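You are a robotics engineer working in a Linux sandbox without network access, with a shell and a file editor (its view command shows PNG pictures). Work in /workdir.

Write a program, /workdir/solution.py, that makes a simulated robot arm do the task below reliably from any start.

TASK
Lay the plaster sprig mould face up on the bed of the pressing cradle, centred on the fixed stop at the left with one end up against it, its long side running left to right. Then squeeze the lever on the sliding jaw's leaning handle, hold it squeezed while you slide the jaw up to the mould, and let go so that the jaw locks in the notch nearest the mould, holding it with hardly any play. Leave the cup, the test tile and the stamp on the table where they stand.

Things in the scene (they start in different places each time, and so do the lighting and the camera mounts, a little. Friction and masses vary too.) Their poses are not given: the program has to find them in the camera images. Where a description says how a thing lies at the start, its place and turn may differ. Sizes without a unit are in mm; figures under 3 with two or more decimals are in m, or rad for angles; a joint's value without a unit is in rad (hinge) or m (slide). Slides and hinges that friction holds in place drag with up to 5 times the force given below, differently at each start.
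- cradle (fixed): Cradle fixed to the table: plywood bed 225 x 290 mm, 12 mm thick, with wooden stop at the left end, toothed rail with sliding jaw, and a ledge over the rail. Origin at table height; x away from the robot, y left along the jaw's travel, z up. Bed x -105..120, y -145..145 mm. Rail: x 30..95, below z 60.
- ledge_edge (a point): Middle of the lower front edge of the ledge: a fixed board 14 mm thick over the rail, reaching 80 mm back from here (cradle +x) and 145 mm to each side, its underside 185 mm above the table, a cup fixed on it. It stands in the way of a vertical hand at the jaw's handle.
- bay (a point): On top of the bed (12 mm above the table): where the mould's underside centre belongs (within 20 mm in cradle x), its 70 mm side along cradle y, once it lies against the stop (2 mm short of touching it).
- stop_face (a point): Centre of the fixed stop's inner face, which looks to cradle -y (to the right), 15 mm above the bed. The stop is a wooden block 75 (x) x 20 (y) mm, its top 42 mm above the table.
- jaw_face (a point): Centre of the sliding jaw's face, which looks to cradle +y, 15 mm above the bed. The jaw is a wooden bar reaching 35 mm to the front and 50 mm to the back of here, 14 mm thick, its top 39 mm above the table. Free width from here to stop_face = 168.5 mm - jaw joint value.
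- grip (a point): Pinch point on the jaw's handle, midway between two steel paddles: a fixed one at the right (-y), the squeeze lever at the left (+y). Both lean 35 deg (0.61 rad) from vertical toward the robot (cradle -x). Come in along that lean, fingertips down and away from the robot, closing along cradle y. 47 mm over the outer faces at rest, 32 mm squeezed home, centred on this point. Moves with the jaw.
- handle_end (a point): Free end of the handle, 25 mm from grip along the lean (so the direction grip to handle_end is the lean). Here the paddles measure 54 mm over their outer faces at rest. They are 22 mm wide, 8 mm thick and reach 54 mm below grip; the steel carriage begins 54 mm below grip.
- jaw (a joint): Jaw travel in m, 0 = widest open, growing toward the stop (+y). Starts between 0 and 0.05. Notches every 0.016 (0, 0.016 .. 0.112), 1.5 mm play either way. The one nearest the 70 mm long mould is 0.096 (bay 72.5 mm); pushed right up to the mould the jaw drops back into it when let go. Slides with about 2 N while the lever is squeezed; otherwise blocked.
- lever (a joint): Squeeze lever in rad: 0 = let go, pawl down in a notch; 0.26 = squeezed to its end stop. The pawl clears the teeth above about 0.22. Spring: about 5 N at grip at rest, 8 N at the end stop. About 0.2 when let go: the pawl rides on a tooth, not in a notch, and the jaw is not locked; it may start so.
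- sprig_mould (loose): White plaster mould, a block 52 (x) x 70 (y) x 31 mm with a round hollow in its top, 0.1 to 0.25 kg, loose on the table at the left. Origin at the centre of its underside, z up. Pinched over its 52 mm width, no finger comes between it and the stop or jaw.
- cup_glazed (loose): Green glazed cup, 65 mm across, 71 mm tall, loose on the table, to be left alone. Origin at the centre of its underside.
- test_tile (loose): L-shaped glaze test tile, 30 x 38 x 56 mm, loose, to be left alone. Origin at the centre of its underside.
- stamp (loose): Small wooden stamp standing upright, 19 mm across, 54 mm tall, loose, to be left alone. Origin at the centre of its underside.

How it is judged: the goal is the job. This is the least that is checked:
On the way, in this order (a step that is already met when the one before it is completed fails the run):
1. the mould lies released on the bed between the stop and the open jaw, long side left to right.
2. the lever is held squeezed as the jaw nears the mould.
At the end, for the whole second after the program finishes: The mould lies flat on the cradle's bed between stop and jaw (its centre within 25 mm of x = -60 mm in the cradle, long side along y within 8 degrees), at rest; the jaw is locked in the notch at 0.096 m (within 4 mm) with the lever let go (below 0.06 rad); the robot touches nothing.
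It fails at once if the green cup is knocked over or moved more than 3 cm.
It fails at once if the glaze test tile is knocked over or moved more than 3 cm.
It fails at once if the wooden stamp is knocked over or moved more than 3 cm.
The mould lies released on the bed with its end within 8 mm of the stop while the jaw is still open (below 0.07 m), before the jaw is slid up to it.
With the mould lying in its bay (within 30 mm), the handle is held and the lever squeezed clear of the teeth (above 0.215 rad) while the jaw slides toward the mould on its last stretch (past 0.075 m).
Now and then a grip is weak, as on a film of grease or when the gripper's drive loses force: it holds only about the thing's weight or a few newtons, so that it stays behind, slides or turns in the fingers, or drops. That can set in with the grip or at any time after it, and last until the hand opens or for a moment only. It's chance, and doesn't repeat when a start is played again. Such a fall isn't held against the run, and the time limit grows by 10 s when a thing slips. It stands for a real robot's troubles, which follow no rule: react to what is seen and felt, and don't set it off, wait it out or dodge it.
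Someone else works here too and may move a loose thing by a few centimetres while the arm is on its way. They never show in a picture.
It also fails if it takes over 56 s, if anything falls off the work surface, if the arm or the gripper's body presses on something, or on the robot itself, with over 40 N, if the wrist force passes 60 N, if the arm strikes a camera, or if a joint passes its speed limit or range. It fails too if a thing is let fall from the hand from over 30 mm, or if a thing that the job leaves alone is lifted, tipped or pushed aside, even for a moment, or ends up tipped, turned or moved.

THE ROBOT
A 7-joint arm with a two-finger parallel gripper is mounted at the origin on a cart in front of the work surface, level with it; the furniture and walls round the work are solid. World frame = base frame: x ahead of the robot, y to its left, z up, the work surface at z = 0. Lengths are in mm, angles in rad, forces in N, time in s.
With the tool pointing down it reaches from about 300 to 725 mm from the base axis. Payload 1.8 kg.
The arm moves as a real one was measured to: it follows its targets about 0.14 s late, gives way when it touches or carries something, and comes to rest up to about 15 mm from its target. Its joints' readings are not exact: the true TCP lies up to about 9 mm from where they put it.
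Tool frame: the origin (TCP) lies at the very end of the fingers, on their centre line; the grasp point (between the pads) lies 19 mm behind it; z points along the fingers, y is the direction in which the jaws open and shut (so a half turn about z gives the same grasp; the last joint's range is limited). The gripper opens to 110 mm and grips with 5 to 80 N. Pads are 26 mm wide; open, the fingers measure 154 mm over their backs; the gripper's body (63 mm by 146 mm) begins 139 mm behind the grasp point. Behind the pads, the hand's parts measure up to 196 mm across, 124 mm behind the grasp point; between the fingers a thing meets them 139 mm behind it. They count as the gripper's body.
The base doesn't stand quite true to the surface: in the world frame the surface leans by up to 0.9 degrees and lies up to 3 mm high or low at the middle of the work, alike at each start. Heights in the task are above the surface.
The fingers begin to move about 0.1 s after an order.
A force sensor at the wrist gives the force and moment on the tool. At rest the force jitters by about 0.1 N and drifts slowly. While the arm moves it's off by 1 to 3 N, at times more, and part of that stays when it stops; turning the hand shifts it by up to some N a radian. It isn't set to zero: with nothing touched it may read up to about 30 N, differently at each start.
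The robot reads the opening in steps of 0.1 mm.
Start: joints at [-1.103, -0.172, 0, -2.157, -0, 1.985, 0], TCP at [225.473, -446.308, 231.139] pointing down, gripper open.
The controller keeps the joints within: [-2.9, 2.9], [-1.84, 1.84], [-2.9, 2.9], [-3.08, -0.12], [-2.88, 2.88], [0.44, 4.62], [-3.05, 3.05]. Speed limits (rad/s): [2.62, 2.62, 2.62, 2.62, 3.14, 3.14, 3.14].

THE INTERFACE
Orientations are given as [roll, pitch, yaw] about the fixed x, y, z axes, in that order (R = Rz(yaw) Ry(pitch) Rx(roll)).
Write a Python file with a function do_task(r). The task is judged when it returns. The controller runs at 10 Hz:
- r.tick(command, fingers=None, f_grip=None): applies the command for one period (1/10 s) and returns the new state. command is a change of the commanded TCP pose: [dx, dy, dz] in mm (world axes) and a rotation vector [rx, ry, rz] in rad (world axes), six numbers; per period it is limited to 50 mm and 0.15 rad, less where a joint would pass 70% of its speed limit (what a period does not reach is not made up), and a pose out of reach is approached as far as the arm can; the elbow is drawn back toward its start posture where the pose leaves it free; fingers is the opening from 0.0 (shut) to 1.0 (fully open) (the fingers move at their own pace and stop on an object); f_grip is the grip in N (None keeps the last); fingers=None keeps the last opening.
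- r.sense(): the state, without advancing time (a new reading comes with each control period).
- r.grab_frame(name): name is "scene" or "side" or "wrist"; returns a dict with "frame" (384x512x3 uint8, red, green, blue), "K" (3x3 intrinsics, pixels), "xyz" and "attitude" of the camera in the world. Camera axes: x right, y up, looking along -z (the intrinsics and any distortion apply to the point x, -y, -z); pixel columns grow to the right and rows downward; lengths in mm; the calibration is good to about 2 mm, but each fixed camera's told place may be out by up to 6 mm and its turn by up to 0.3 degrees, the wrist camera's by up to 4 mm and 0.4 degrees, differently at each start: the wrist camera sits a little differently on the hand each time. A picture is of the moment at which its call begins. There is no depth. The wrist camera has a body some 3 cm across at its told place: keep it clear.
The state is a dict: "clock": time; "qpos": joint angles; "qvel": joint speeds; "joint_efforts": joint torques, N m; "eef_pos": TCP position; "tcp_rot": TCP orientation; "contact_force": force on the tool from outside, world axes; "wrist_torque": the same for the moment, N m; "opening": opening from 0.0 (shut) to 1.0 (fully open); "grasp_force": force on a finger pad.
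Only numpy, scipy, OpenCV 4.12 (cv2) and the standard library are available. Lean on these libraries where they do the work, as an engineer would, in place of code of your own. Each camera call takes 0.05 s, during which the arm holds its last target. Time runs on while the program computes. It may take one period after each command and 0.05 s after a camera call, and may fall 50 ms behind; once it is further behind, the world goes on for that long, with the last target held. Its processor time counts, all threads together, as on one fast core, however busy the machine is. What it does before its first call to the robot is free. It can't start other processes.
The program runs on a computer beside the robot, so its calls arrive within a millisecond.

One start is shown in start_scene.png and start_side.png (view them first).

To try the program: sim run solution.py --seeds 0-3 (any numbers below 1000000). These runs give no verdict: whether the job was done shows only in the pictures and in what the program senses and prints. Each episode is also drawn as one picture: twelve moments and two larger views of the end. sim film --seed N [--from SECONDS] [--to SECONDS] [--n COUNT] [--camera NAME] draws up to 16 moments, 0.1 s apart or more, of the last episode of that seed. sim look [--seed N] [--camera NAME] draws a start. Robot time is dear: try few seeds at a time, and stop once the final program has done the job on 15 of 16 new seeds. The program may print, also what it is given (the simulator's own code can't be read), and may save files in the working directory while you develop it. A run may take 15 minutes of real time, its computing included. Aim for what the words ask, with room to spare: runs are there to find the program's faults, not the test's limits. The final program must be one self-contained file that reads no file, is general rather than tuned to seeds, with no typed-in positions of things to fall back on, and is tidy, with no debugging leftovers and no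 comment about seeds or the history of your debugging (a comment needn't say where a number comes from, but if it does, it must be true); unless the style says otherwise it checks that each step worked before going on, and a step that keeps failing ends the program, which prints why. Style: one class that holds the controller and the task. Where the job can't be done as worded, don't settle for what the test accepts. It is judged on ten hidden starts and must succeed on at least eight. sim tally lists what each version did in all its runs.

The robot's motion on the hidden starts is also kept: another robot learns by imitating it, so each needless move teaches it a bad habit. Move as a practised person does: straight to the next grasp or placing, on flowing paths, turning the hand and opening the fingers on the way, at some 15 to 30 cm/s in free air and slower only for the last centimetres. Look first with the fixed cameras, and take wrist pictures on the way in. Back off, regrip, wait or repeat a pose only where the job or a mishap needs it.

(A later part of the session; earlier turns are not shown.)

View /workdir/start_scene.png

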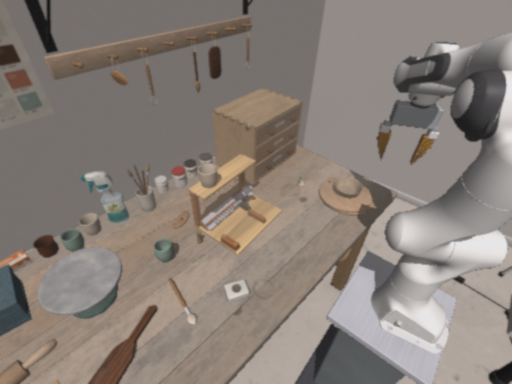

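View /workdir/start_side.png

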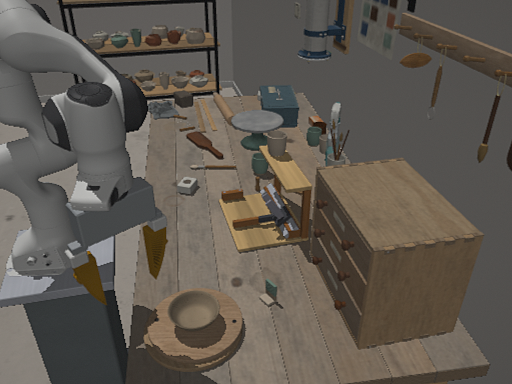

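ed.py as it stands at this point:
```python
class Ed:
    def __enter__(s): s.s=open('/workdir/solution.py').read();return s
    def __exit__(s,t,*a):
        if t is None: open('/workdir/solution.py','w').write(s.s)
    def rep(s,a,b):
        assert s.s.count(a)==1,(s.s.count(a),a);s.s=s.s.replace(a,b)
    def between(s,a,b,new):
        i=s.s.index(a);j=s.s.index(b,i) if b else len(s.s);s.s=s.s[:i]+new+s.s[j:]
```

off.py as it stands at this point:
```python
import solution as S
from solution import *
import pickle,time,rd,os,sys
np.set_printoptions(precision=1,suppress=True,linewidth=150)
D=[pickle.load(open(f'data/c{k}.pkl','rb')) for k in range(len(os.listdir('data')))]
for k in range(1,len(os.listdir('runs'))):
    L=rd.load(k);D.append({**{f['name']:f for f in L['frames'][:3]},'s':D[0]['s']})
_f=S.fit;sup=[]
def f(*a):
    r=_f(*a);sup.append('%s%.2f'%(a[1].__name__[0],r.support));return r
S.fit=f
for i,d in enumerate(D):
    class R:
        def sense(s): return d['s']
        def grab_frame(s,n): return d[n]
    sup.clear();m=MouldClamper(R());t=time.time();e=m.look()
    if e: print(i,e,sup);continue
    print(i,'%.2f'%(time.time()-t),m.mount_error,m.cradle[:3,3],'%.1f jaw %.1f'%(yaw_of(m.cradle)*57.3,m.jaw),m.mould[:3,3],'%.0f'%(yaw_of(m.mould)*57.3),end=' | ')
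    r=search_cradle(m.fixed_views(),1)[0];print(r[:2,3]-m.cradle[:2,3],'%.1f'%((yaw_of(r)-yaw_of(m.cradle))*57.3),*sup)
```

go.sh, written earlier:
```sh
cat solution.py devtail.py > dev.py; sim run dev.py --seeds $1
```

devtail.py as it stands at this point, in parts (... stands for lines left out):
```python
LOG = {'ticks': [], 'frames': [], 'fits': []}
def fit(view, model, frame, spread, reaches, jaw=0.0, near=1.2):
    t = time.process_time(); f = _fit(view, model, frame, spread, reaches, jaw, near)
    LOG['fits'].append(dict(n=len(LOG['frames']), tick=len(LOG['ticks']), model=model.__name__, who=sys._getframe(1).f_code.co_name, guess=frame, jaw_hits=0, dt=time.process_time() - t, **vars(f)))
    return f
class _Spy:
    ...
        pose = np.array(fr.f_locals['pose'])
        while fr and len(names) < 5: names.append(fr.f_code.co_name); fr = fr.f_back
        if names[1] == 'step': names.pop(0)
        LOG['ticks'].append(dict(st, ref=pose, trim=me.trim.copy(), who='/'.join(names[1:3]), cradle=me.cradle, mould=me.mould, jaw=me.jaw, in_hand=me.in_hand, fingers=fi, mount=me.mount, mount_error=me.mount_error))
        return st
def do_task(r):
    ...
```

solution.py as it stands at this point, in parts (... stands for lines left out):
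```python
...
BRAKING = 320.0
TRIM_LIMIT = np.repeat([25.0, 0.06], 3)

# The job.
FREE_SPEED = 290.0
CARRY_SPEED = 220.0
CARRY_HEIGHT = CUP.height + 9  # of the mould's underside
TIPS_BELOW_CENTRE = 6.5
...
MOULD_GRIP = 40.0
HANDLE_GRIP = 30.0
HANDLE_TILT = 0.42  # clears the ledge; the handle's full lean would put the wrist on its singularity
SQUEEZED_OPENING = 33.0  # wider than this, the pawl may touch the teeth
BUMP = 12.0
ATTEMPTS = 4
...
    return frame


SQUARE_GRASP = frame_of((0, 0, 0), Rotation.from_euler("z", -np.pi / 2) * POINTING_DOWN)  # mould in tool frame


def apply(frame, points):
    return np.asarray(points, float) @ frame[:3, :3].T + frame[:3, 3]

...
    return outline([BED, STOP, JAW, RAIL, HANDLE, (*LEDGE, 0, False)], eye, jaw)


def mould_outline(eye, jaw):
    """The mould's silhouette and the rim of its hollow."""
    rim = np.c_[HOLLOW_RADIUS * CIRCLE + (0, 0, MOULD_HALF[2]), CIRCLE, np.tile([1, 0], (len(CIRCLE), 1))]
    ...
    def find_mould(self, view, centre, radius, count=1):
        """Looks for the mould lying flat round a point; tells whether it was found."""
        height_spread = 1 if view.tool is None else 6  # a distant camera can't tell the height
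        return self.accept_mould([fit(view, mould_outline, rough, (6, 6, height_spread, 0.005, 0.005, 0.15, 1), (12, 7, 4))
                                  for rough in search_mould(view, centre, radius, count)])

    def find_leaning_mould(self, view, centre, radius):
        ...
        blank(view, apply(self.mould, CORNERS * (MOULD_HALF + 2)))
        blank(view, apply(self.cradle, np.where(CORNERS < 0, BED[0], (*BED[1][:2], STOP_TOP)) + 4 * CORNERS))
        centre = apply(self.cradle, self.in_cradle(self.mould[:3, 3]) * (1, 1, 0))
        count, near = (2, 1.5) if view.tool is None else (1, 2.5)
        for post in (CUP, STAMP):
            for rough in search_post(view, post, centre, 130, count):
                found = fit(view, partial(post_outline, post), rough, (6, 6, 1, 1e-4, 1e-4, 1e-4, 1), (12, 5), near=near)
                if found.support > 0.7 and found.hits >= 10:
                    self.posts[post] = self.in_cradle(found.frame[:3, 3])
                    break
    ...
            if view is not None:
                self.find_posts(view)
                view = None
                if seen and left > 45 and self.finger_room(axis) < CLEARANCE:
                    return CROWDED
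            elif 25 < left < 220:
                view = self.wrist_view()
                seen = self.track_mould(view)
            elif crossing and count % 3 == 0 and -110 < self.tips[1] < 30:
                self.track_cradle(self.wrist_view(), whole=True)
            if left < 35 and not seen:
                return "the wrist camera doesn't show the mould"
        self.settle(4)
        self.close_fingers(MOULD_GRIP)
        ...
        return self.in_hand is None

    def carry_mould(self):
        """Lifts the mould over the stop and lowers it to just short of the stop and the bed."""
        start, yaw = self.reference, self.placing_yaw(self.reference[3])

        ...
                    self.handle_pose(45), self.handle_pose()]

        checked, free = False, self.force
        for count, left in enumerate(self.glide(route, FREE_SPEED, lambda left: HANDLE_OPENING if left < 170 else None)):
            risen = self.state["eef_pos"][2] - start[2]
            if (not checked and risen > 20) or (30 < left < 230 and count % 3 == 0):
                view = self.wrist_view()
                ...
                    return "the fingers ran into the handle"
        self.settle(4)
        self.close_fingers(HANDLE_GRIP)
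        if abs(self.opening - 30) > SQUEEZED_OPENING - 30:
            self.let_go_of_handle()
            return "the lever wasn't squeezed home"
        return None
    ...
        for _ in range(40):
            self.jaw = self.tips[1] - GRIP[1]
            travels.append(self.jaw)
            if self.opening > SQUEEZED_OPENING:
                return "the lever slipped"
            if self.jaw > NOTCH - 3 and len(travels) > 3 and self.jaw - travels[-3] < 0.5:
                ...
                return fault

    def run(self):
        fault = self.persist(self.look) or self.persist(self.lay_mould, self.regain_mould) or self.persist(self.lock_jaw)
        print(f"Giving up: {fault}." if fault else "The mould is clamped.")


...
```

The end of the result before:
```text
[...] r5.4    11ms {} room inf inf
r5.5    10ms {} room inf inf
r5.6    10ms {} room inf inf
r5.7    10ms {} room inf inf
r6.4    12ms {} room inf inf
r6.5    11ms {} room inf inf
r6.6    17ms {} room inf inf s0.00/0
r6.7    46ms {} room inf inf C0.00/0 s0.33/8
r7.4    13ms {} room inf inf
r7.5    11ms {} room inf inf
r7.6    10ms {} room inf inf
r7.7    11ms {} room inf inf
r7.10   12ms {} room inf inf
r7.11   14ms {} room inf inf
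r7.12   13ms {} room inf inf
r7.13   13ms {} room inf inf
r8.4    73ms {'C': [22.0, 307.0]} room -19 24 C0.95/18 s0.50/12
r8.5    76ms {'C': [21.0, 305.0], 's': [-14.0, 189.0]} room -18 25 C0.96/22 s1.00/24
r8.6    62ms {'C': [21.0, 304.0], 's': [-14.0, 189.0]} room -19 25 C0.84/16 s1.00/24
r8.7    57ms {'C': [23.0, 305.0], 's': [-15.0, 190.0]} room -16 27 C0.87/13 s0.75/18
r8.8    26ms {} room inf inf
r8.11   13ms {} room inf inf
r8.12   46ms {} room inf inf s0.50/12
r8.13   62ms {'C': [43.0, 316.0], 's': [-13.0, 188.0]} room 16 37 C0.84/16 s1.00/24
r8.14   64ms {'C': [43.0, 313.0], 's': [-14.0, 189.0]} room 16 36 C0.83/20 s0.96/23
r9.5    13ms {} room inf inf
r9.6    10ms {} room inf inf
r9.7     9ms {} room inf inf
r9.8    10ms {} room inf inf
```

```bash
cd /workdir && cat > e4.py <<'E'
from ed import Ed
with Ed() as e:
    e.rep('''                if seen and left > 45 and self.finger_room(axis) < CLEARANCE:
                    return CROWDED
''','')
    e.rep('''            if left < 35 and not seen:
''','''            if seen and self.finger_room(axis) < CLEARANCE:
                return CROWDED
            if left < 35 and not seen:
''')
    e.rep('''        count, near = (2, 1.5) if view.tool is None else (1, 2.5)
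''','''        count, near = (2, 1.5) if view.tool is None else (1, 2.5)
        spread = (6, 6, 1, 1e-4, 1e-4, 1e-4, 1)
''')
    e.rep('rough, (6, 6, 1, 1e-4, 1e-4, 1e-4, 1), (12, 5), near=near)','rough, spread, (12, 5), near=near)')
    e.rep('found.support > 0.7 and found.hits >= 10','found.support > 0.78 and found.hits >= 10')
    e.rep('''        return self.accept_mould([fit(view, mould_outline, rough, (6, 6, height_spread, 0.005, 0.005, 0.15, 1), (12, 7, 4))
''','''        spread = (6, 6, height_spread, 0.005, 0.005, 0.15, 1)
        return self.accept_mould([fit(view, mould_outline, rough, spread, (12, 7, 4))
''')
    e.rep('''        for count, left in enumerate(self.glide(route, FREE_SPEED, lambda left: HANDLE_OPENING if left < 170 else None)):
''','''        moves = self.glide(route, FREE_SPEED, lambda left: HANDLE_OPENING if left < 170 else None)
        for count, left in enumerate(moves):
''')
    e.rep('''        fault = self.persist(self.look) or self.persist(self.lay_mould, self.regain_mould) or self.persist(self.lock_jaw)
''','''        fault = (self.persist(self.look)
                 or self.persist(self.lay_mould, self.regain_mould)
                 or self.persist(self.lock_jaw))
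''')
    e.rep('''SQUARE_GRASP = frame_of((0, 0, 0), Rotation.from_euler("z", -np.pi / 2) * POINTING_DOWN)  # mould in tool frame


''','')
    e.rep('''# The job.
''','''# The job.
SQUARE_GRASP = np.array([[0.0, -1, 0, 0], [-1, 0, 0, 0], [0, 0, -1, 0], [0, 0, 0, 1]])  # mould in the tool's frame
''')
    e.rep('''        if abs(self.opening - 30) > SQUEEZED_OPENING - 30:
''','''        if not SQUEEZED_OPENING[0] < self.opening < SQUEEZED_OPENING[1]:
''')
    e.rep('SQUEEZED_OPENING = 33.0  # wider than this, the pawl may touch the teeth','SQUEEZED_OPENING = 27.0, 33.0  # any wider, the pawl may touch the teeth')
    e.rep('if self.opening > SQUEEZED_OPENING:','if self.opening > SQUEEZED_OPENING[1]:')
    e.rep('''        """Lifts the mould over the stop and lowers''','''        """Lifts the mould over the posts and the stop, and lowers''')
    e.rep('def mould_outline(eye, jaw):','def mould_outline(eye, jaw):')
E
python3 e4.py; awk 'length>120{print FILENAME": "FNR}' solution.py; python3 - <<'E'
import re,numpy as np,before_posts as B,solution as S
print(np.allclose(B.SQUARE_GRASP,S.SQUARE_GRASP))
s=open('solution.py').read()
for n in set(re.findall(r'^([A-Z_]+)\b',s,re.M)+re.findall(r'def (\w+)',s)):
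    if len(re.findall(r'\b'+n+r'\b',s))<2: print('unused',n)
E
sed -i 's/model=model.__name__/model=getattr(model,"__name__","post")/' devtail.py; sed -i 's/in_hand=me.in_hand,/in_hand=me.in_hand, posts=[p.copy() for p in me.posts.values()],/' devtail.py
sh go.sh 16; python3 rd.py 10 2.5 16
```

```text
True
unused __init__
unused do_task
seed 16: ran (20.35 s, 0.05 s of it while the program computed)
  peaks (forces smoothed over 0.04 s; joint_speed as a share of its limit): {'wrist_N': 10.74, 'joint_speed': 0.38}; upsets: ['sprig_mould was moved 20 mm at 2.9 s']
  printed:
    /workdir/runs/r010.pkl
    The mould is clamped.
seed 16 drawn, picture: /workdir/pics/film_28_16.png
1 run
      fit 4 track_cradle bed_outline [1.2 1.5 0.3] [-0.0 -0.0  0.2] jaw 30.8 sup 1.00 hits 123/0  43ms
2.60 glide/grip_mould           [-175.8   58.3  189.3] e [-21.0 -33.9   4.4] tr [ 0.2 -0.5  1.1] F [-0.3  0.8  0.0] w 110.0 g 0.0 yaw -65
2.70 glide/grip_mould           [-167.3   78.5  187.5] e [-23.1 -40.5   4.9] tr [ 0.3 -0.4  1.0] F [ 0.0 -0.9 -0.4] w 110.0 g 0.0 yaw -65
2.80 glide/grip_mould           [-157.6  100.9  186.0] e [-24.1 -45.0   5.8] tr [ 0.4 -0.3  1.0] F [ 0.4  1.5 -1.8] w 110.0 g 0.0 yaw -65
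2.90 glide/grip_mould           [-147.4  126.3  184.4] e [-24.6 -46.4   7.0] tr [ 0.5 -0.3  1.0] F [ 1.8  1.0 -0.3] w 110.0 g 0.0 yaw -65
3.00 glide/grip_mould           [-136.6  153.5  182.7] e [-24.4 -46.0   8.5] tr [ 0.5 -0.2  0.9] F [-1.4  0.3 -1.1] w 110.0 g 0.0 yaw -66
3.10 glide/grip_mould           [-124.7  181.5  180.2] e [-23.1 -44.6  11.0] tr [ 0.6 -0.2  0.8] F [-1.2  1.3  0.5] w 110.0 g 0.0 yaw -66
      fit 5 track_mould mould_outline [-74.5 295.0   7.7] [ 0.1  0.1 27.3] jaw 0.0 sup 0.00 hits 0/0  12ms
      fit 5 find_mould mould_outline [-20.3 299.7   5.8] [  0.1  -0.0 119.0] jaw 0.0 sup 0.29 hits 11/0  44ms
3.25 glide/grip_mould           [-110.5  220.4  173.2] e [-19.1 -31.4  12.4] tr [ 0.6 -0.2  0.8] F [-2.4  0.6  0.5] w 110.0 g 0.0 yaw -66
      fit 5 find_posts post [ 22.3 308.2  -0.5] [0.0 0.1 3.0] jaw 0.0 sup 0.94 hits 17/0  19ms
      fit 5 find_posts post [-12.0 189.5  -0.2] [0.0 0.1 3.0] jaw 0.0 sup 0.83 hits 20/0  19ms
3.35 glide/grip_mould           [-101.5  240.2  166.7] e [-19.5 -35.3  19.6] tr [ 0.6 -0.2  0.7] F [-1.1 -0.3  1.3] w 110.0 g 0.0 yaw -66
      fit 6 track_mould mould_outline [-79.0 280.4   6.7] [ 0.1  0.1 25.9] jaw 0.0 sup 0.11 hits 10/0  31ms
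      fit 6 find_mould mould_outline [-49.7 293.5   8.9] [ 0.0  0.0 25.3] jaw 0.0 sup 1.00 hits 74/0  36ms
3.50 glide/grip_mould           [-90.5 268.1 152.5] e [-11.0  -8.7   6.0] tr [ 0.6 -0.2  0.6] F [-0.6 -0.2  0.2] w 110.0 g 0.0 yaw -59
3.60 glide/grip_mould           [-87.1 277.8 143.8] e [-10.2  -0.5  -1.9] tr [ 0.6 -0.1  0.6] F [-0.0  0.7 -0.1] w 110.0 g 0.0 yaw -52
3.70 glide/grip_mould           [-83.8 280.7 139.6] e [-9.4  1.0 -5.3] tr [ 0.7 -0.1  0.7] F [-0.5  0.5 -0.5] w 110.0 g 0.0 yaw -45
3.80 glide/grip_mould           [-80.0 280.3 139.3] e [-8.1 -0.8 -4.5] tr [ 0.7 -0.2  0.8] F [ 0.1 -0.5 -0.4] w 110.0 g 0.0 yaw -38
3.90 glide/grip_mould           [-76.4 279.7 140.6] e [-7.1 -2.9 -1.8] tr [ 0.6 -0.2  1.0] F [-0.2 -0.2  0.5] w 110.0 g 0.0 yaw -31
4.00 glide/grip_mould           [-73.7 280.0 141.7] e [-7.0 -3.9  0.9] tr [ 0.6 -0.2  1.1] F [-0.5 -1.2 -0.7] w 110.0 g 0.0 yaw -24
4.10 glide/grip_mould           [-71.6 281.4 141.5] e [-7.4 -4.0  2.7] tr [ 0.5 -0.1  1.1] F [-0.3  0.1 -0.3] w 110.0 g 0.0 yaw -18
4.20 glide/grip_mould           [-69.6 283.2 140.0] e [-7.9 -3.6  3.6] tr [ 0.5 -0.0  1.1] F [ 0.5 -0.5  0.4] w 110.0 g 0.0 yaw -11
4.30 glide/grip_mould           [-67.5 284.9 137.5] e [-8.3 -3.3  4.2] tr [ 0.5 -0.0  1.1] F [ 0.0 -0.1  0.7] w 110.0 g 0.0 yaw -4
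      fit 7 track_mould mould_outline [-51.1 290.7  11.4] [ 0.0  0.0 25.3] jaw 0.0 sup 1.00 hits 88/0  32ms
4.45 glide/grip_mould           [-64.6 286.7 133.1] e [-6.9 -0.7  1.6] tr [0.5 0.0 1.1] F [0.2 0.2 0.4] w 110.0 g 0.0 yaw 3
      fit 7 find_posts post [ 20.5 307.0  -0.6] [0.0 0.1 3.0] jaw 0.0 sup 0.50 hits 12/0  27ms
      fit 7 find_posts post [-51.5 369.0   0.1] [0.0 0.1 3.0] jaw 0.0 sup 0.42 hits 10/0  19ms
4.55 glide/grip_mould           [-63.2 286.8 130.4] e [-7.8 -1.7  4.0] tr [0.5 0.0 1.2] F [1.3 0.9 0.9] w 110.0 g 0.0 yaw 10
      fit 8 track_mould mould_outline [-51.1 290.3  12.3] [ 0.1  0.0 25.4] jaw 0.0 sup 1.00 hits 88/0  23ms
4.70 glide/grip_mould           [-61.3 286.3 126.2] e [-8.3 -3.0  6.4] tr [0.5 0.1 1.2] F [0.0 0.3 0.5] w 110.0 g 0.0 yaw 17
      fit 8 find_posts post [ 20.5 305.4  -0.5] [0.0 0.1 3.0] jaw 0.0 sup 0.50 hits 11/0  19ms
      fit 8 find_posts post [-61.7 373.7   0.2] [0.0 0.1 3.0] jaw 0.0 sup 0.42 hits 10/0  23ms
4.80 glide/grip_mould           [-60.2 285.9 121.8] e [-9.2 -4.3 17.5] tr [0.6 0.1 1.3] F [1.5 1.0 2.2] w 110.0 g 0.0 yaw 22
      fit 9 track_mould mould_outline [-50.8 289.9  13.3] [ 0.0  0.0 25.1] jaw 0.0 sup 1.00 hits 88/0  19ms
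4.95 glide/grip_mould           [-57.6 286.9 108.3] e [-6.9 -3.1 28.2] tr [0.6 0.1 1.3] F [ 1.1 -0.4  1.5] w 91.3 g 0.0 yaw 22
      fit 9 find_posts post [ 20.7 305.0  -0.6] [0.0 0.1 3.0] jaw 0.0 sup 0.55 hits 12/0  23ms
      fit 9 find_posts post [-13.1 186.9  -0.0] [-0.0  0.1  3.0] jaw 0.0 sup 1.00 hits 18/0  27ms
5.05 glide/grip_mould           [-54.1 288.5  93.4] e [-3.4 -1.5 35.2] tr [0.7 0.2 1.3] F [ 0.5 -0.1  0.8] w 90.2 g 0.0 yaw 22
      fit 10 track_mould mould_outline [-50.8 289.7  13.1] [ 0.0  0.0 25.0] jaw 0.0 sup 1.00 hits 88/0  23ms
5.20 glide/grip_mould           [-52.2 290.2  63.9] e [-1.4  0.5 24.2] tr [0.8 0.3 1.2] F [-0.2  0.3  0.2] w 90.0 g 0.0 yaw 22
      fit 10 find_posts post [ 10.0 298.8   0.1] [0.0 0.1 3.0] jaw 0.0 sup 0.28 hits 5/0  23ms
      fit 10 find_posts post [-12.8 186.4   0.2] [0.0 0.1 3.0] jaw 0.0 sup 1.00 hits 13/0  28ms
5.30 glide/grip_mould           [-52.1 291.0  45.6] e [-1.3  1.3 18.9] tr [0.9 0.2 1.2] F [ 0.0  0.9 -1.6] w 90.0 g 0.0 yaw 22
5.40 glide/grip_mould           [-52.2 291.2  30.2] e [-1.3  1.5 12.5] tr [ 1.1 -0.1  1.9] F [ 0.1 -0.3 -2.7] w 90.0 g 0.0 yaw 22
5.50 glide/grip_mould           [-51.9 290.9  19.0] e [-1.1  1.1  7.6] tr [ 1.5 -0.5  3.8] F [ 0.2  0.3 -1.6] w 90.0 g 0.0 yaw 22
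5.60 glide/grip_mould           [-51.1 290.3  12.5] e [-0.2  0.6  5.6] tr [ 1.8 -0.9  5.7] F [-0.1  0.3 -1.0] w 90.0 g 0.0 yaw 22
5.70 glide/grip_mould           [-49.8 289.6   9.9] e [ 1.1 -0.1  3.4] tr [ 1.9 -1.1  6.9] F [ 0.7  0.7 -0.5] w 90.0 g 0.0 yaw 22
5.80 close_fingers/grip_mould   [-48.2 289.4   8.9] e [ 2.7 -0.4  2.4] tr [ 1.5 -1.1  7.0] F [ 0.4  0.8 -0.2] w 90.0 g 0.0 yaw 22
5.90 close_fingers/grip_mould   [-46.9 289.1   8.1] e [ 3.9 -0.6  1.6] tr [ 1.5 -1.1  7.0] F [-1.0 -0.8  5.7] w 67.4 g 40.0 yaw 22
6.00 close_fingers/grip_mould   [-46.6 289.1   8.2] e [ 4.2 -0.6  1.7] tr [ 1.5 -1.1  7.0] F [-0.1  1.3  1.9] w 67.4 g 40.0 yaw 22
6.10 glide/move                 [-46.6 289.2   8.2] e [11.0  1.3  1.7] tr [ 1.5 -1.1  7.0] F [0.6 0.6 1.4] w 67.4 g 40.0 yaw 22
6.20 glide/move                 [-47.2 289.4   8.2] e [22.8  4.9  1.6] tr [ 0.1 -0.9  6.5] F [1.7 0.3 2.1] w 67.4 g 40.0 yaw 22
6.30 glide/move                 [-51.8 289.6   8.3] e [27.0  7.5  1.7] tr [-1.1 -0.9  6.1] F [1.6 1.1 2.2] w 67.4 g 40.0 yaw 22
6.40 glide/move                 [-60.9 288.5   8.2] e [24.0  8.0  1.7] tr [-3.8 -1.6  5.6] F [1.4 1.1 2.5] w 67.4 g 40.0 yaw 22
6.50 glide/move                 [-71.4 286.4   8.1] e [17.8  7.0  1.5] tr [-7.7 -3.2  5.0] F [2.6 0.5 1.7] w 67.4 g 40.0 yaw 22
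6.60 glide/move                 [-80.7 283.6   8.0] e [8.7 4.4 1.5] tr [-10.8  -4.8   4.5] F [ 0.6 -0.2  1.3] w 67.4 g 40.0 yaw 22
6.70 settle/draw_mould_clear    [-87.3 280.6   8.0] e [2.2 1.4 1.4] tr [-12.6  -6.0   4.0] F [0.2 1.1 1.6] w 67.4 g 40.0 yaw 22
6.80 nudge/draw_mould_clear     [-90.1 278.3   8.1] e [-2.9 -2.3  0.1] tr [0.0 0.0 3.5] F [-0.7  0.4  0.1] w 67.4 g 40.0 yaw 22
6.90 nudge/draw_mould_clear     [-89.2 277.1   7.8] e [-1.9 -3.5 -0.1] tr [0.0 0.0 3.5] F [ 0.4  0.4 -0.2] w 85.3 g 0.0 yaw 22
7.00 glide/grip_mould           [-87.9 276.2   8.0] e [-0.6 -4.4 -7.0] tr [0.0 0.0 3.5] F [ 0.7  0.6 -0.6] w 89.4 g 0.0 yaw 22
7.10 glide/grip_mould           [-86.1 277.1   9.9] e [  1.1  -3.5 -18.9] tr [0.2 1.5 3.5] F [ 0.4  0.7 -1.6] w 90.0 g 0.0 yaw 23
7.20 glide/grip_mould           [-84.7 279.0  16.2] e [  2.5  -1.6 -31.6] tr [-0.0  2.1  3.4] F [ 0.2  0.2 -1.9] w 90.0 g 0.0 yaw 25
7.30 glide/grip_mould           [-83.4 280.7  29.6] e [  4.0   0.2 -38.3] tr [-0.2  1.8  3.6] F [ 0.0  0.2 -0.9] w 90.0 g 0.0 yaw 29
7.40 glide/grip_mould           [-81.7 281.0  49.2] e [  5.8   0.6 -33.3] tr [-0.3  1.5  3.7] F [ 1.5  0.0 -0.0] w 90.0 g 0.0 yaw 35
7.50 glide/grip_mould           [-80.4 280.4  69.9] e [  7.2   0.1 -22.6] tr [-0.3  1.2  3.8] F [-0.9  0.1  0.9] w 90.0 g 0.0 yaw 42
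7.60 glide/grip_mould           [-80.4 279.9  86.5] e [  7.4  -0.4 -12.7] tr [-0.4  1.0  3.8] F [-0.4 -0.2  1.8] w 90.0 g 0.0 yaw 49
7.70 glide/grip_mould           [-81.5 279.7  96.9] e [ 6.4 -0.4 -6.8] tr [-0.5  0.8  3.8] F [ 2.1  0.2 -0.6] w 90.0 g 0.0 yaw 55
7.80 glide/grip_mould           [-82.9 279.9 101.8] e [ 5.2 -0.1 -4.7] tr [-0.6  0.7  3.7] F [-0.8  0.7 -0.2] w 90.0 g 0.0 yaw 62
7.90 glide/grip_mould           [-84.0 280.2 103.2] e [ 4.3  0.3 -4.9] tr [-0.6  0.6  3.7] F [ 0.3  1.4 -0.8] w 90.0 g 0.0 yaw 69
8.00 glide/grip_mould           [-84.6 280.3 103.4] e [ 3.8  0.5 -5.8] tr [-0.6  0.4  3.7] F [ 0.4  1.6 -0.5] w 90.0 g 0.0 yaw 76
8.10 glide/grip_mould           [-84.8 280.0 103.5] e [ 3.8  0.3 -6.2] tr [-0.5  0.4  3.8] F [ 0.5  0.8 -2.1] w 90.0 g 0.0 yaw 83
      fit 11 track_mould mould_outline [-91.4 276.2  12.7] [ 0.0  0.0 24.5] jaw 0.0 sup 1.00 hits 88/0  28ms
8.25 glide/grip_mould           [-84.7 279.6 103.8] e [ 5.5  2.3 -5.4] tr [-0.5  0.3  3.9] F [ 0.0  0.5 -0.4] w 90.0 g 0.0 yaw 90
      fit 11 find_posts post [ 22.2 306.5  -0.3] [0.0 0.1 3.0] jaw 0.0 sup 0.83 hits 20/0  32ms
8.35 glide/grip_mould           [-84.7 279.4 104.0] e [ 5.9  2.4 -4.0] tr [-0.5  0.2  4.0] F [-0.0  0.7 -0.6] w 90.0 g 0.0 yaw 96
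      fit 12 track_mould mould_outline [-91.0 276.0  12.3] [-0.0  0.0 24.6] jaw 0.0 sup 1.00 hits 88/0  20ms
8.50 glide/grip_mould           [-84.3 279.0 104.2] e [ 6.2  2.5 -0.1] tr [-0.5  0.2  4.2] F [-0.4  1.8 -1.1] w 90.0 g 0.0 yaw 104
      fit 12 find_posts post [ 23.0 305.9  -0.7] [-0.0  0.1  3.0] jaw 0.0 sup 0.88 hits 21/0  23ms
      fit 12 find_posts post [-10.1 185.2   0.3] [0.0 0.1 3.0] jaw 0.0 sup 1.00 hits 12/0  31ms
8.60 glide/grip_mould           [-84.5 278.7 104.0] e [6.2 2.6 7.8] tr [-0.6  0.1  4.3] F [0.2 2.2 1.3] w 75.3 g 0.0 yaw 110
      fit 13 track_mould mould_outline [-90.6 276.0  12.2] [-0.0 -0.0 24.6] jaw 0.0 sup 1.00 hits 88/0  26ms
8.75 glide/grip_mould           [-87.3 276.7  99.8] e [ 3.2  0.7 25.3] tr [-0.6  0.0  4.3] F [0.6 1.2 0.3] w 72.2 g 0.0 yaw 112
      fit 13 find_posts post [ 23.8 303.7  -0.4] [0.0 0.1 3.0] jaw 0.0 sup 0.94 hits 16/0  28ms
      fit 13 find_posts post [ -9.7 185.0   0.3] [0.0 0.1 3.0] jaw 0.0 sup 1.00 hits 13/0  28ms
8.85 glide/grip_mould           [-88.8 277.2  90.0] e [ 1.7  1.3 36.8] tr [-0.7 -0.0  4.2] F [0.8 0.9 1.3] w 72.1 g 0.0 yaw 112
      fit 14 track_mould mould_outline [-90.5 276.1  12.8] [-0.0 -0.0 24.7] jaw 0.0 sup 1.00 hits 88/0  23ms
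9.00 glide/grip_mould           [-92.1 277.9  64.2] e [-1.6  1.8 27.6] tr [-0.7 -0.1  3.9] F [ 0.8  2.8 -0.4] w 72.1 g 0.0 yaw 112
      fit 14 find_posts post [ 24.7 303.1  -0.4] [0.0 0.1 3.0] jaw 0.0 sup 0.93 hits 13/0  31ms
      fit 14 find_posts post [ -9.5 185.3   0.3] [0.0 0.1 3.0] jaw 0.0 sup 0.93 hits 13/0  27ms
9.10 glide/grip_mould           [-93.1 277.7  46.9] e [-2.5  1.6 22.3] tr [-0.4 -0.3  3.2] F [0.0 3.3 1.2] w 72.1 g 0.0 yaw 112
9.20 glide/grip_mould           [-92.8 276.8  31.6] e [-2.2  0.7 15.5] tr [ 0.3 -0.7  2.7] F [-0.7  1.3 -1.1] w 72.1 g 0.0 yaw 112
9.30 glide/grip_mould           [-91.9 275.9  19.8] e [-1.4 -0.2  9.7] tr [ 1.0 -0.9  3.4] F [-0.4  1.2 -1.2] w 72.1 g 0.0 yaw 112
9.40 glide/grip_mould           [-91.0 275.8  12.2] e [-0.5 -0.3  5.9] tr [ 1.4 -0.8  4.3] F [-0.5  1.0 -1.5] w 72.1 g 0.0 yaw 112
9.50 settle/grip_mould          [-90.5 276.5   8.7] e [0.1 0.4 2.3] tr [ 1.6 -0.7  5.1] F [-0.5  1.1 -0.8] w 72.1 g 0.0 yaw 112
9.60 close_fingers/grip_mould   [-90.2 277.7   8.1] e [0.3 1.5 1.8] tr [ 1.6 -0.9  5.3] F [-0.1  1.6  0.2] w 72.1 g 0.0 yaw 112
9.70 close_fingers/grip_mould   [-89.9 278.7   7.9] e [0.7 2.5 1.6] tr [ 1.6 -0.9  5.3] F [0.2 1.6 2.4] w 49.5 g 39.9 yaw 112
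9.80 close_fingers/grip_mould   [-89.7 278.8   7.9] e [0.9 2.6 1.6] tr [ 1.6 -0.9  5.3] F [-0.8  1.8  2.1] w 49.5 g 39.9 yaw 112
9.90 glide/carry_mould          [-89.6 278.7   8.0] e [ 1.0  2.6 -5.3] tr [ 1.6 -0.9  5.3] F [-0.4  1.6  0.5] w 49.5 g 39.9 yaw 112
10.00 glide/carry_mould          [-88.7 278.3   8.9] e [  1.8   2.1 -18.4] tr [ 1.2 -1.7  4.7] F [-0.5  1.7 -3.0] w 49.5 g 39.9 yaw 112
10.10 glide/carry_mould          [-87.0 276.7  13.5] e [  3.5   0.6 -34.8] tr [ 0.8 -2.0  4.5] F [ 0.4  1.3 -4.2] w 49.5 g 39.9 yaw 112
      fit 15 track_mould_in_hand mould_outline [-86.5 275.1  18.5] [   1.2    0.3 -155.0] jaw 0.0 sup 0.97 hits 62/0  39ms
10.25 glide/carry_mould          [-85.4 273.3  32.7] e [  5.1  -2.8 -37.6] tr [ 0.4 -1.7  4.8] F [-0.1  0.3 -4.6] w 49.5 g 39.9 yaw 112
10.35 glide/carry_mould          [-85.1 272.1  51.2] e [  4.1   3.7 -36.2] tr [ 0.0 -1.3  5.4] F [-0.6  2.4 -3.1] w 49.5 g 39.9 yaw 111
10.45 glide/carry_mould          [-84.0 268.5  71.2] e [  2.1  19.0 -20.4] tr [-0.3 -0.8  5.9] F [-0.5  3.7 -0.6] w 49.5 g 39.9 yaw 108
      fit 16 track_mould_in_hand mould_outline [-83.5 266.8  76.0] [   1.7    0.5 -156.0] jaw 0.0 sup 1.00 hits 64/0  36ms
10.60 glide/carry_mould          [-78.2 253.8  91.7] e [ 4.9 23.6 -1.7] tr [-0.6 -0.3  6.1] F [ 0.0  2.3 -0.3] w 49.5 g 39.9 yaw 106
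10.70 glide/carry_mould          [-74.3 240.1  95.5] e [ 5.7 29.1  1.1] tr [-1.1 -0.2  6.1] F [ 1.0  1.8 -1.2] w 49.5 g 39.9 yaw 104
10.80 glide/carry_mould          [-72.2 221.4  94.1] e [ 4.7 29.8 -0.7] tr [-1.5 -0.2  5.9] F [-1.2  3.0 -1.5] w 49.5 g 39.9 yaw 101
      fit 17 track_mould_in_hand mould_outline [-72.0 219.9  99.7] [   2.1    0.5 -161.5] jaw 0.0 sup 1.00 hits 64/0  31ms
10.95 glide/carry_mould          [-69.9 192.1  90.7] e [ 4.0 19.9 -4.2] tr [-1.9  0.1  5.8] F [-1.4  2.6 -0.1] w 49.5 g 39.9 yaw 99
11.05 glide/carry_mould          [-68.1 176.1  89.7] e [ 2.7 23.1 -5.0] tr [-2.1  0.3  6.1] F [-0.2  0.2 -3.1] w 49.5 g 39.9 yaw 96
11.15 glide/carry_mould          [-65.7 159.1  89.6] e [ 2.0 25.4 -4.5] tr [-2.2  0.6  6.4] F [-1.7  2.7 -2.3] w 49.5 g 39.9 yaw 94
      fit 18 track_mould_in_hand mould_outline [-65.6 157.4  94.6] [   1.7   -0.4 -168.3] jaw 0.0 sup 1.00 hits 64/0  40ms
      fit 18 track_cradle bed_outline [0.7 1.5 0.4] [-0.0 -0.0  0.2] jaw 30.8 sup 0.53 hits 16/0  63ms
      fit 18 track_cradle bed_outline [-1.7  7.7 -0.8] [-0.0 -0.0  0.1] jaw 31.3 sup 0.62 hits 18/0  67ms
11.30 glide/carry_mould          [-62.1 133.3  90.1] e [ 2.5 18.9 -2.7] tr [-2.3  1.1  6.7] F [ 0.3  0.9 -3.0] w 49.5 g 39.9 yaw 92
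11.40 glide/carry_mould          [-60.2 118.2  90.0] e [ 1.4 23.0 -0.2] tr [-2.3  1.2  7.0] F [ 0.5  3.2 -3.2] w 49.5 g 39.9 yaw 89
11.50 glide/carry_mould          [-57.8 101.7  88.4] e [ 1.2 22.3  7.6] tr [-2.3  1.4  7.2] F [ 1.2  2.3 -3.1] w 49.5 g 39.9 yaw 87
      fit 19 track_mould_in_hand mould_outline [-57.9 100.1  93.6] [   1.3   -0.2 -175.2] jaw 0.0 sup 1.00 hits 64/0  39ms
      fit 19 track_cradle bed_outline [1.2 0.2 0.1] [-0.0  0.0 -0.3] jaw 30.5 sup 0.98 hits 88/0  51ms
11.65 glide/carry_mould          [-55.5  79.2  81.7] e [ 2.8 -0.1 10.2] tr [-2.3  1.6  7.4] F [-0.1 -0.8 -3.0] w 49.5 g 39.9 yaw 87
11.75 glide/carry_mould          [-56.6  73.9  76.2] e [ 1.7 -7.3 20.2] tr [-3.5  2.9  7.9] F [ 0.7 -0.5 -0.9] w 49.5 g 39.9 yaw 87
11.85 glide/carry_mould          [-58.8  75.6  67.9] e [-0.5 -7.3 22.9] tr [-3.5  3.4  7.9] F [ 0.7  1.0 -1.0] w 49.5 g 39.9 yaw 87
      fit 20 track_mould_in_hand mould_outline [-59.0  73.9  72.9] [   1.1    0.3 -179.2] jaw 0.0 sup 0.98 hits 63/0  43ms
      fit 20 track_cradle bed_outline [ 1.7 -0.4 -0.6] [-0.1  0.0 -0.1] jaw 30.5 sup 1.00 hits 113/0  67ms
12.00 glide/carry_mould          [-62.4  80.2  52.7] e [-4.3 -3.2 16.0] tr [-3.2  4.4  7.8] F [-0.9  2.3 -2.1] w 49.5 g 39.9 yaw 87
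12.10 glide/carry_mould          [-63.0  82.3  44.2] e [-4.9 -2.0 12.8] tr [-1.8  5.1  6.2] F [ 0.3  2.3 -2.2] w 49.5 g 39.9 yaw 87
12.20 glide/carry_mould          [-62.4  83.7  36.9] e [-4.3 -1.1  8.0] tr [-0.1  5.4  5.1] F [-0.6  1.4 -2.0] w 49.5 g 39.9 yaw 87
12.30 nudge/seat_mould           [-62.0  84.3  31.2] e [-5.0 -3.5  4.8] tr [1.3 5.4 4.6] F [ 0.1  1.4 -2.3] w 49.5 g 39.9 yaw 87
12.40 nudge/seat_mould           [-61.8  85.4  27.1] e [-5.7 -5.4  3.2] tr [1.3 5.4 4.6] F [-0.2  0.5 -1.5] w 49.5 g 39.9 yaw 87
12.50 nudge/seat_mould           [-61.8  87.6  24.5] e [-6.6 -6.2  3.1] tr [1.3 5.4 4.6] F [-0.1  0.6 -1.8] w 49.5 g 39.9 yaw 87
12.60 nudge/seat_mould           [-61.3  90.5  22.7] e [-7.1 -6.3  3.8] tr [1.3 5.4 4.6] F [-0.9  0.8 -2.1] w 49.5 g 39.9 yaw 87
12.70 nudge/seat_mould           [-60.8  91.0  21.0] e [-7.4 -8.8  4.6] tr [1.3 5.4 4.6] F [ 0.3 -2.4 -1.3] w 49.5 g 39.9 yaw 87
12.80 nudge/seat_mould           [-60.3  91.1  19.9] e [-7.6 -8.7  6.0] tr [1.3 5.4 4.6] F [-0.4 -4.1 -0.5] w 49.5 g 40.0 yaw 87
12.90 nudge/seat_mould           [-60.0  91.1  19.8] e [-7.9 -8.7  8.4] tr [1.3 5.4 4.6] F [-2.1 -3.6  3.6] w 49.5 g 40.0 yaw 87
13.00 nudge/seat_mould           [-59.9  90.8  19.8] e [ 0.1 -0.2  0.0] tr [0.0 0.0 4.6] F [-1.4 -0.5  1.4] w 49.5 g 40.0 yaw 87
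13.10 nudge/seat_mould           [-59.3  90.9  19.9] e [ 0.7 -0.2  0.2] tr [0.0 0.0 4.6] F [-0.1  1.2 -0.3] w 67.3 g 0.0 yaw 87
13.20 glide/line_up_with_handle  [-58.9  91.0  20.1] e [ 1.1 -0.1 -6.7] tr [0.0 0.0 4.6] F [0.2 1.4 0.0] w 71.5 g 0.0 yaw 87
13.30 glide/line_up_with_handle  [-58.2  91.1  21.4] e [  1.8   0.1 -19.4] tr [-0.4  0.0  4.5] F [-0.3  1.0 -2.2] w 71.9 g 0.0 yaw 87
13.40 glide/line_up_with_handle  [-57.4  91.5  27.9] e [  2.6   0.4 -33.9] tr [-0.7  0.0  4.5] F [-1.1  1.3 -2.0] w 71.9 g 0.0 yaw 87
13.50 glide/line_up_with_handle  [-57.5  91.8  43.0] e [  2.4   0.7 -46.8] tr [-0.8 -0.0  4.7] F [ 0.1  1.2 -3.4] w 72.1 g 0.0 yaw 87
      fit 21 track_mould mould_outline [-59.9  88.9  24.9] [  0.0  -0.1 179.3] jaw 0.0 sup 0.86 hits 76/0  31ms
      fit 21 track_cradle bed_outline [ 1.1 -0.1  0.2] [-0.0 -0.0 -0.3] jaw 30.7 sup 0.97 hits 109/0  59ms
13.65 glide/line_up_with_handle  [-56.0  92.8  78.6] e [  3.6   2.6 -39.8] tr [-0.7 -0.0  4.7] F [-1.2  2.0  0.5] w 72.1 g 0.0 yaw 86
13.75 glide/line_up_with_handle  [-55.0  92.5 103.8] e [  2.6  10.5 -29.4] tr [-0.7 -0.1  4.8] F [1.9 2.4 1.6] w 72.1 g 0.0 yaw 81
13.85 glide/line_up_with_handle  [-51.4  89.5 125.9] e [  3.9  16.9 -14.9] tr [-0.6 -0.1  4.8] F [1.6 1.6 1.0] w 72.1 g 0.0 yaw 75
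13.95 glide/line_up_with_handle  [-47.1  83.1 141.4] e [ 5.9 20.1 -4.4] tr [-0.7 -0.1  4.8] F [0.4 0.9 0.2] w 72.1 g 0.0 yaw 69
14.05 glide/line_up_with_handle  [-44.7  73.9 149.1] e [ 5.9 20.5 -0.3] tr [-0.8 -0.2  4.6] F [ 0.3  1.0 -0.7] w 72.1 g 0.0 yaw 63
14.15 glide/line_up_with_handle  [-41.9  63.2 151.6] e [ 6.4 19.5 -0.6] tr [-0.9 -0.2  4.4] F [ 0.9 -0.3  0.5] w 72.1 g 0.0 yaw 56
14.25 glide/line_up_with_handle  [-39.3  52.6 151.8] e [ 6.5 18.6 -2.6] tr [-1.0 -0.2  4.3] F [0.9 1.8 0.5] w 72.1 g 0.0 yaw 50
14.35 glide/line_up_with_handle  [-37.0  42.5 151.9] e [ 6.4 18.2 -4.2] tr [-1.0 -0.2  4.3] F [-0.2  1.9  0.8] w 72.1 g 0.0 yaw 44
14.45 glide/line_up_with_handle  [-34.7  32.8 152.7] e [ 6.3 18.2 -4.8] tr [-1.1 -0.2  4.3] F [ 0.8  1.5 -0.2] w 72.1 g 0.0 yaw 37
14.55 glide/line_up_with_handle  [-32.4  23.1 154.1] e [ 6.0 18.2 -4.5] tr [-1.1 -0.2  4.4] F [ 1.4  2.0 -1.4] w 72.1 g 0.0 yaw 31
14.65 glide/line_up_with_handle  [-30.1  13.3 155.6] e [ 5.6 18.2 -3.7] tr [-1.2 -0.2  4.4] F [1.1 0.8 0.7] w 72.1 g 0.0 yaw 25
14.75 glide/line_up_with_handle  [-27.6   3.5 156.8] e [ 4.9 18.0 -2.8] tr [-1.2 -0.2  4.5] F [ 1.3  1.9 -0.4] w 72.1 g 0.0 yaw 19
      fit 22 track_mould mould_outline [-61.0  89.4  25.8] [  0.0  -0.1 179.6] jaw 0.0 sup 1.00 hits 71/0  24ms
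      fit 22 track_cradle bed_outline [ 0.6 -0.6  0.2] [-0.0 -0.0 -0.1] jaw 30.9 sup 0.95 hits 104/0  44ms
14.90 glide/line_up_with_handle  [-25.4 -10.0 157.2] e [ 3.7 14.7 -2.1] tr [-1.2 -0.2  4.5] F [-0.3  1.2 -0.1] w 72.1 g 0.0 yaw 13
15.00 glide/line_up_with_handle  [-22.5 -18.0 157.4] e [ 2.3 16.3 -0.5] tr [-1.2 -0.2  4.6] F [ 0.7  1.7 -0.5] w 93.2 g 0.0 yaw 6
15.10 glide/line_up_with_handle  [-18.3 -27.4 156.9] e [ 0.7 16.2  2.7] tr [-1.1 -0.2  4.6] F [0.2 1.7 0.6] w 99.2 g 0.0 yaw 0
      fit 23 track_cradle bed_outline [ 0.3 -0.5  0.0] [-0.0 -0.0  0.0] jaw 30.4 sup 0.99 hits 101/0  59ms
15.25 glide/line_up_with_handle  [-14.6 -41.3 153.3] e [-5.6  8.2 11.4] tr [-1.2 -0.1  4.7] F [-1.1 -0.1  1.3] w 100.0 g 0.0 yaw -3
15.35 glide/line_up_with_handle  [-12.0 -46.7 149.7] e [-15.3   2.7  25.4] tr [-1.2 -0.1  4.7] F [-1.0  0.1  1.3] w 100.0 g 0.0 yaw -3
15.45 glide/line_up_with_handle  [ -7.2 -48.7 140.9] e [-20.5   0.8  31.0] tr [-1.1 -0.1  4.6] F [0.2 0.3 1.0] w 100.0 g 0.0 yaw -3
      fit 24 track_cradle bed_outline [0.0 0.0 0.0] [0.0 0.0 0.0] jaw 30.6 sup 0.96 hits 89/0  56ms
15.60 glide/line_up_with_handle  [ -0.3 -49.6 119.1] e [-20.4  -0.7  19.3] tr [-0.8 -0.2  4.2] F [0.2 1.2 0.2] w 100.0 g 0.0 yaw -3
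15.70 glide/line_up_with_handle  [  5.3 -49.6 106.4] e [-19.8  -0.7  13.7] tr [ 1.9 -0.1  2.9] F [ 0.5  0.2 -0.6] w 100.0 g 0.0 yaw -3
15.80 glide/line_up_with_handle  [ 12.2 -48.9  96.8] e [-15.3  -0.0   7.5] tr [ 5.5 -0.0  2.4] F [ 0.7  1.4 -0.8] w 100.0 g 0.0 yaw -3
15.90 glide/line_up_with_handle  [ 19.5 -48.4  90.4] e [-10.1   0.5   4.2] tr [ 8.6 -0.0  2.8] F [1.3 1.2 0.1] w 100.0 g 0.0 yaw -3
16.00 glide/line_up_with_handle  [ 26.1 -48.3  86.9] e [-4.8  0.6  2.4] tr [10.8 -0.2  3.3] F [ 0.9  0.3 -0.2] w 100.0 g 0.0 yaw -3
```

View /workdir/pics/film_28_16.png

```bash
cd /workdir && sim tally | tail -2; python3 off.py | cut -c1-110
```

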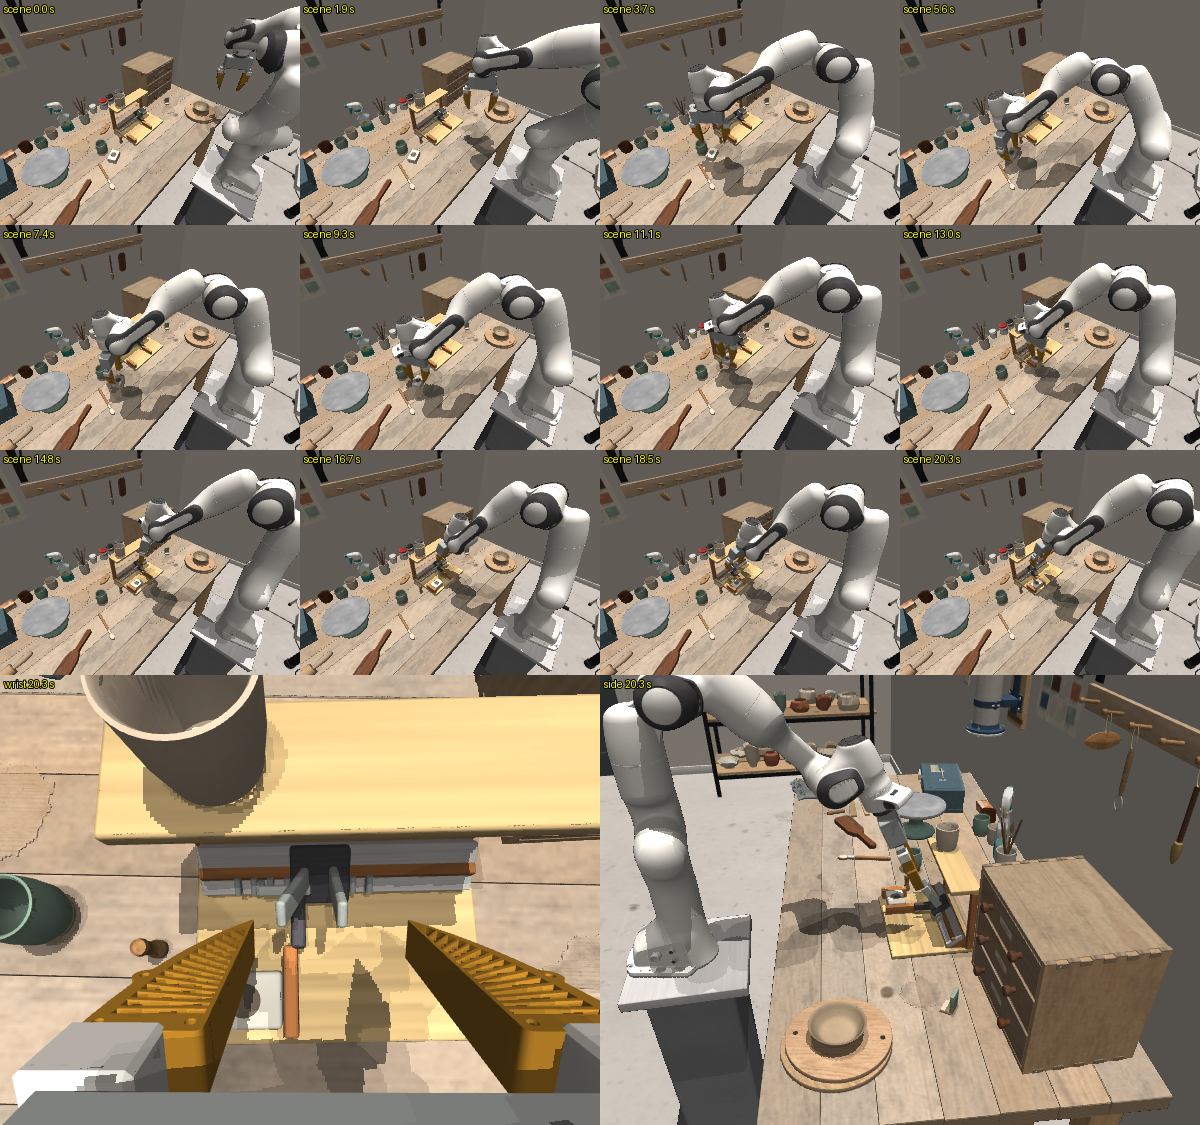

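```text
version 11, dev.py: 1 runs, on seeds 16; peak wrist force 11 N, highest fall 0 mm, largest shift of a thing to be left alone 0 mm
The program as it stands hasn't run.
Traceback (most recent call last):
  File "/workdir/off.py", line 16, in <module>
    sup.clear();m=MouldClamper(R());t=time.time();e=m.look()
                                                    ~~~~~~^^
  File "/workdir/solution.py", line 907, in look
    self.find_posts(views[0])
    ~~~~~~~~~~~~~~~^^^^^^^^^^
  File "/workdir/solution.py", line 526, in find_posts
    found = fit(view, partial(post_outline, post), rough, spread, (12, 5), near=near)
TypeError: f() got an unexpected keyword argument 'near'
```

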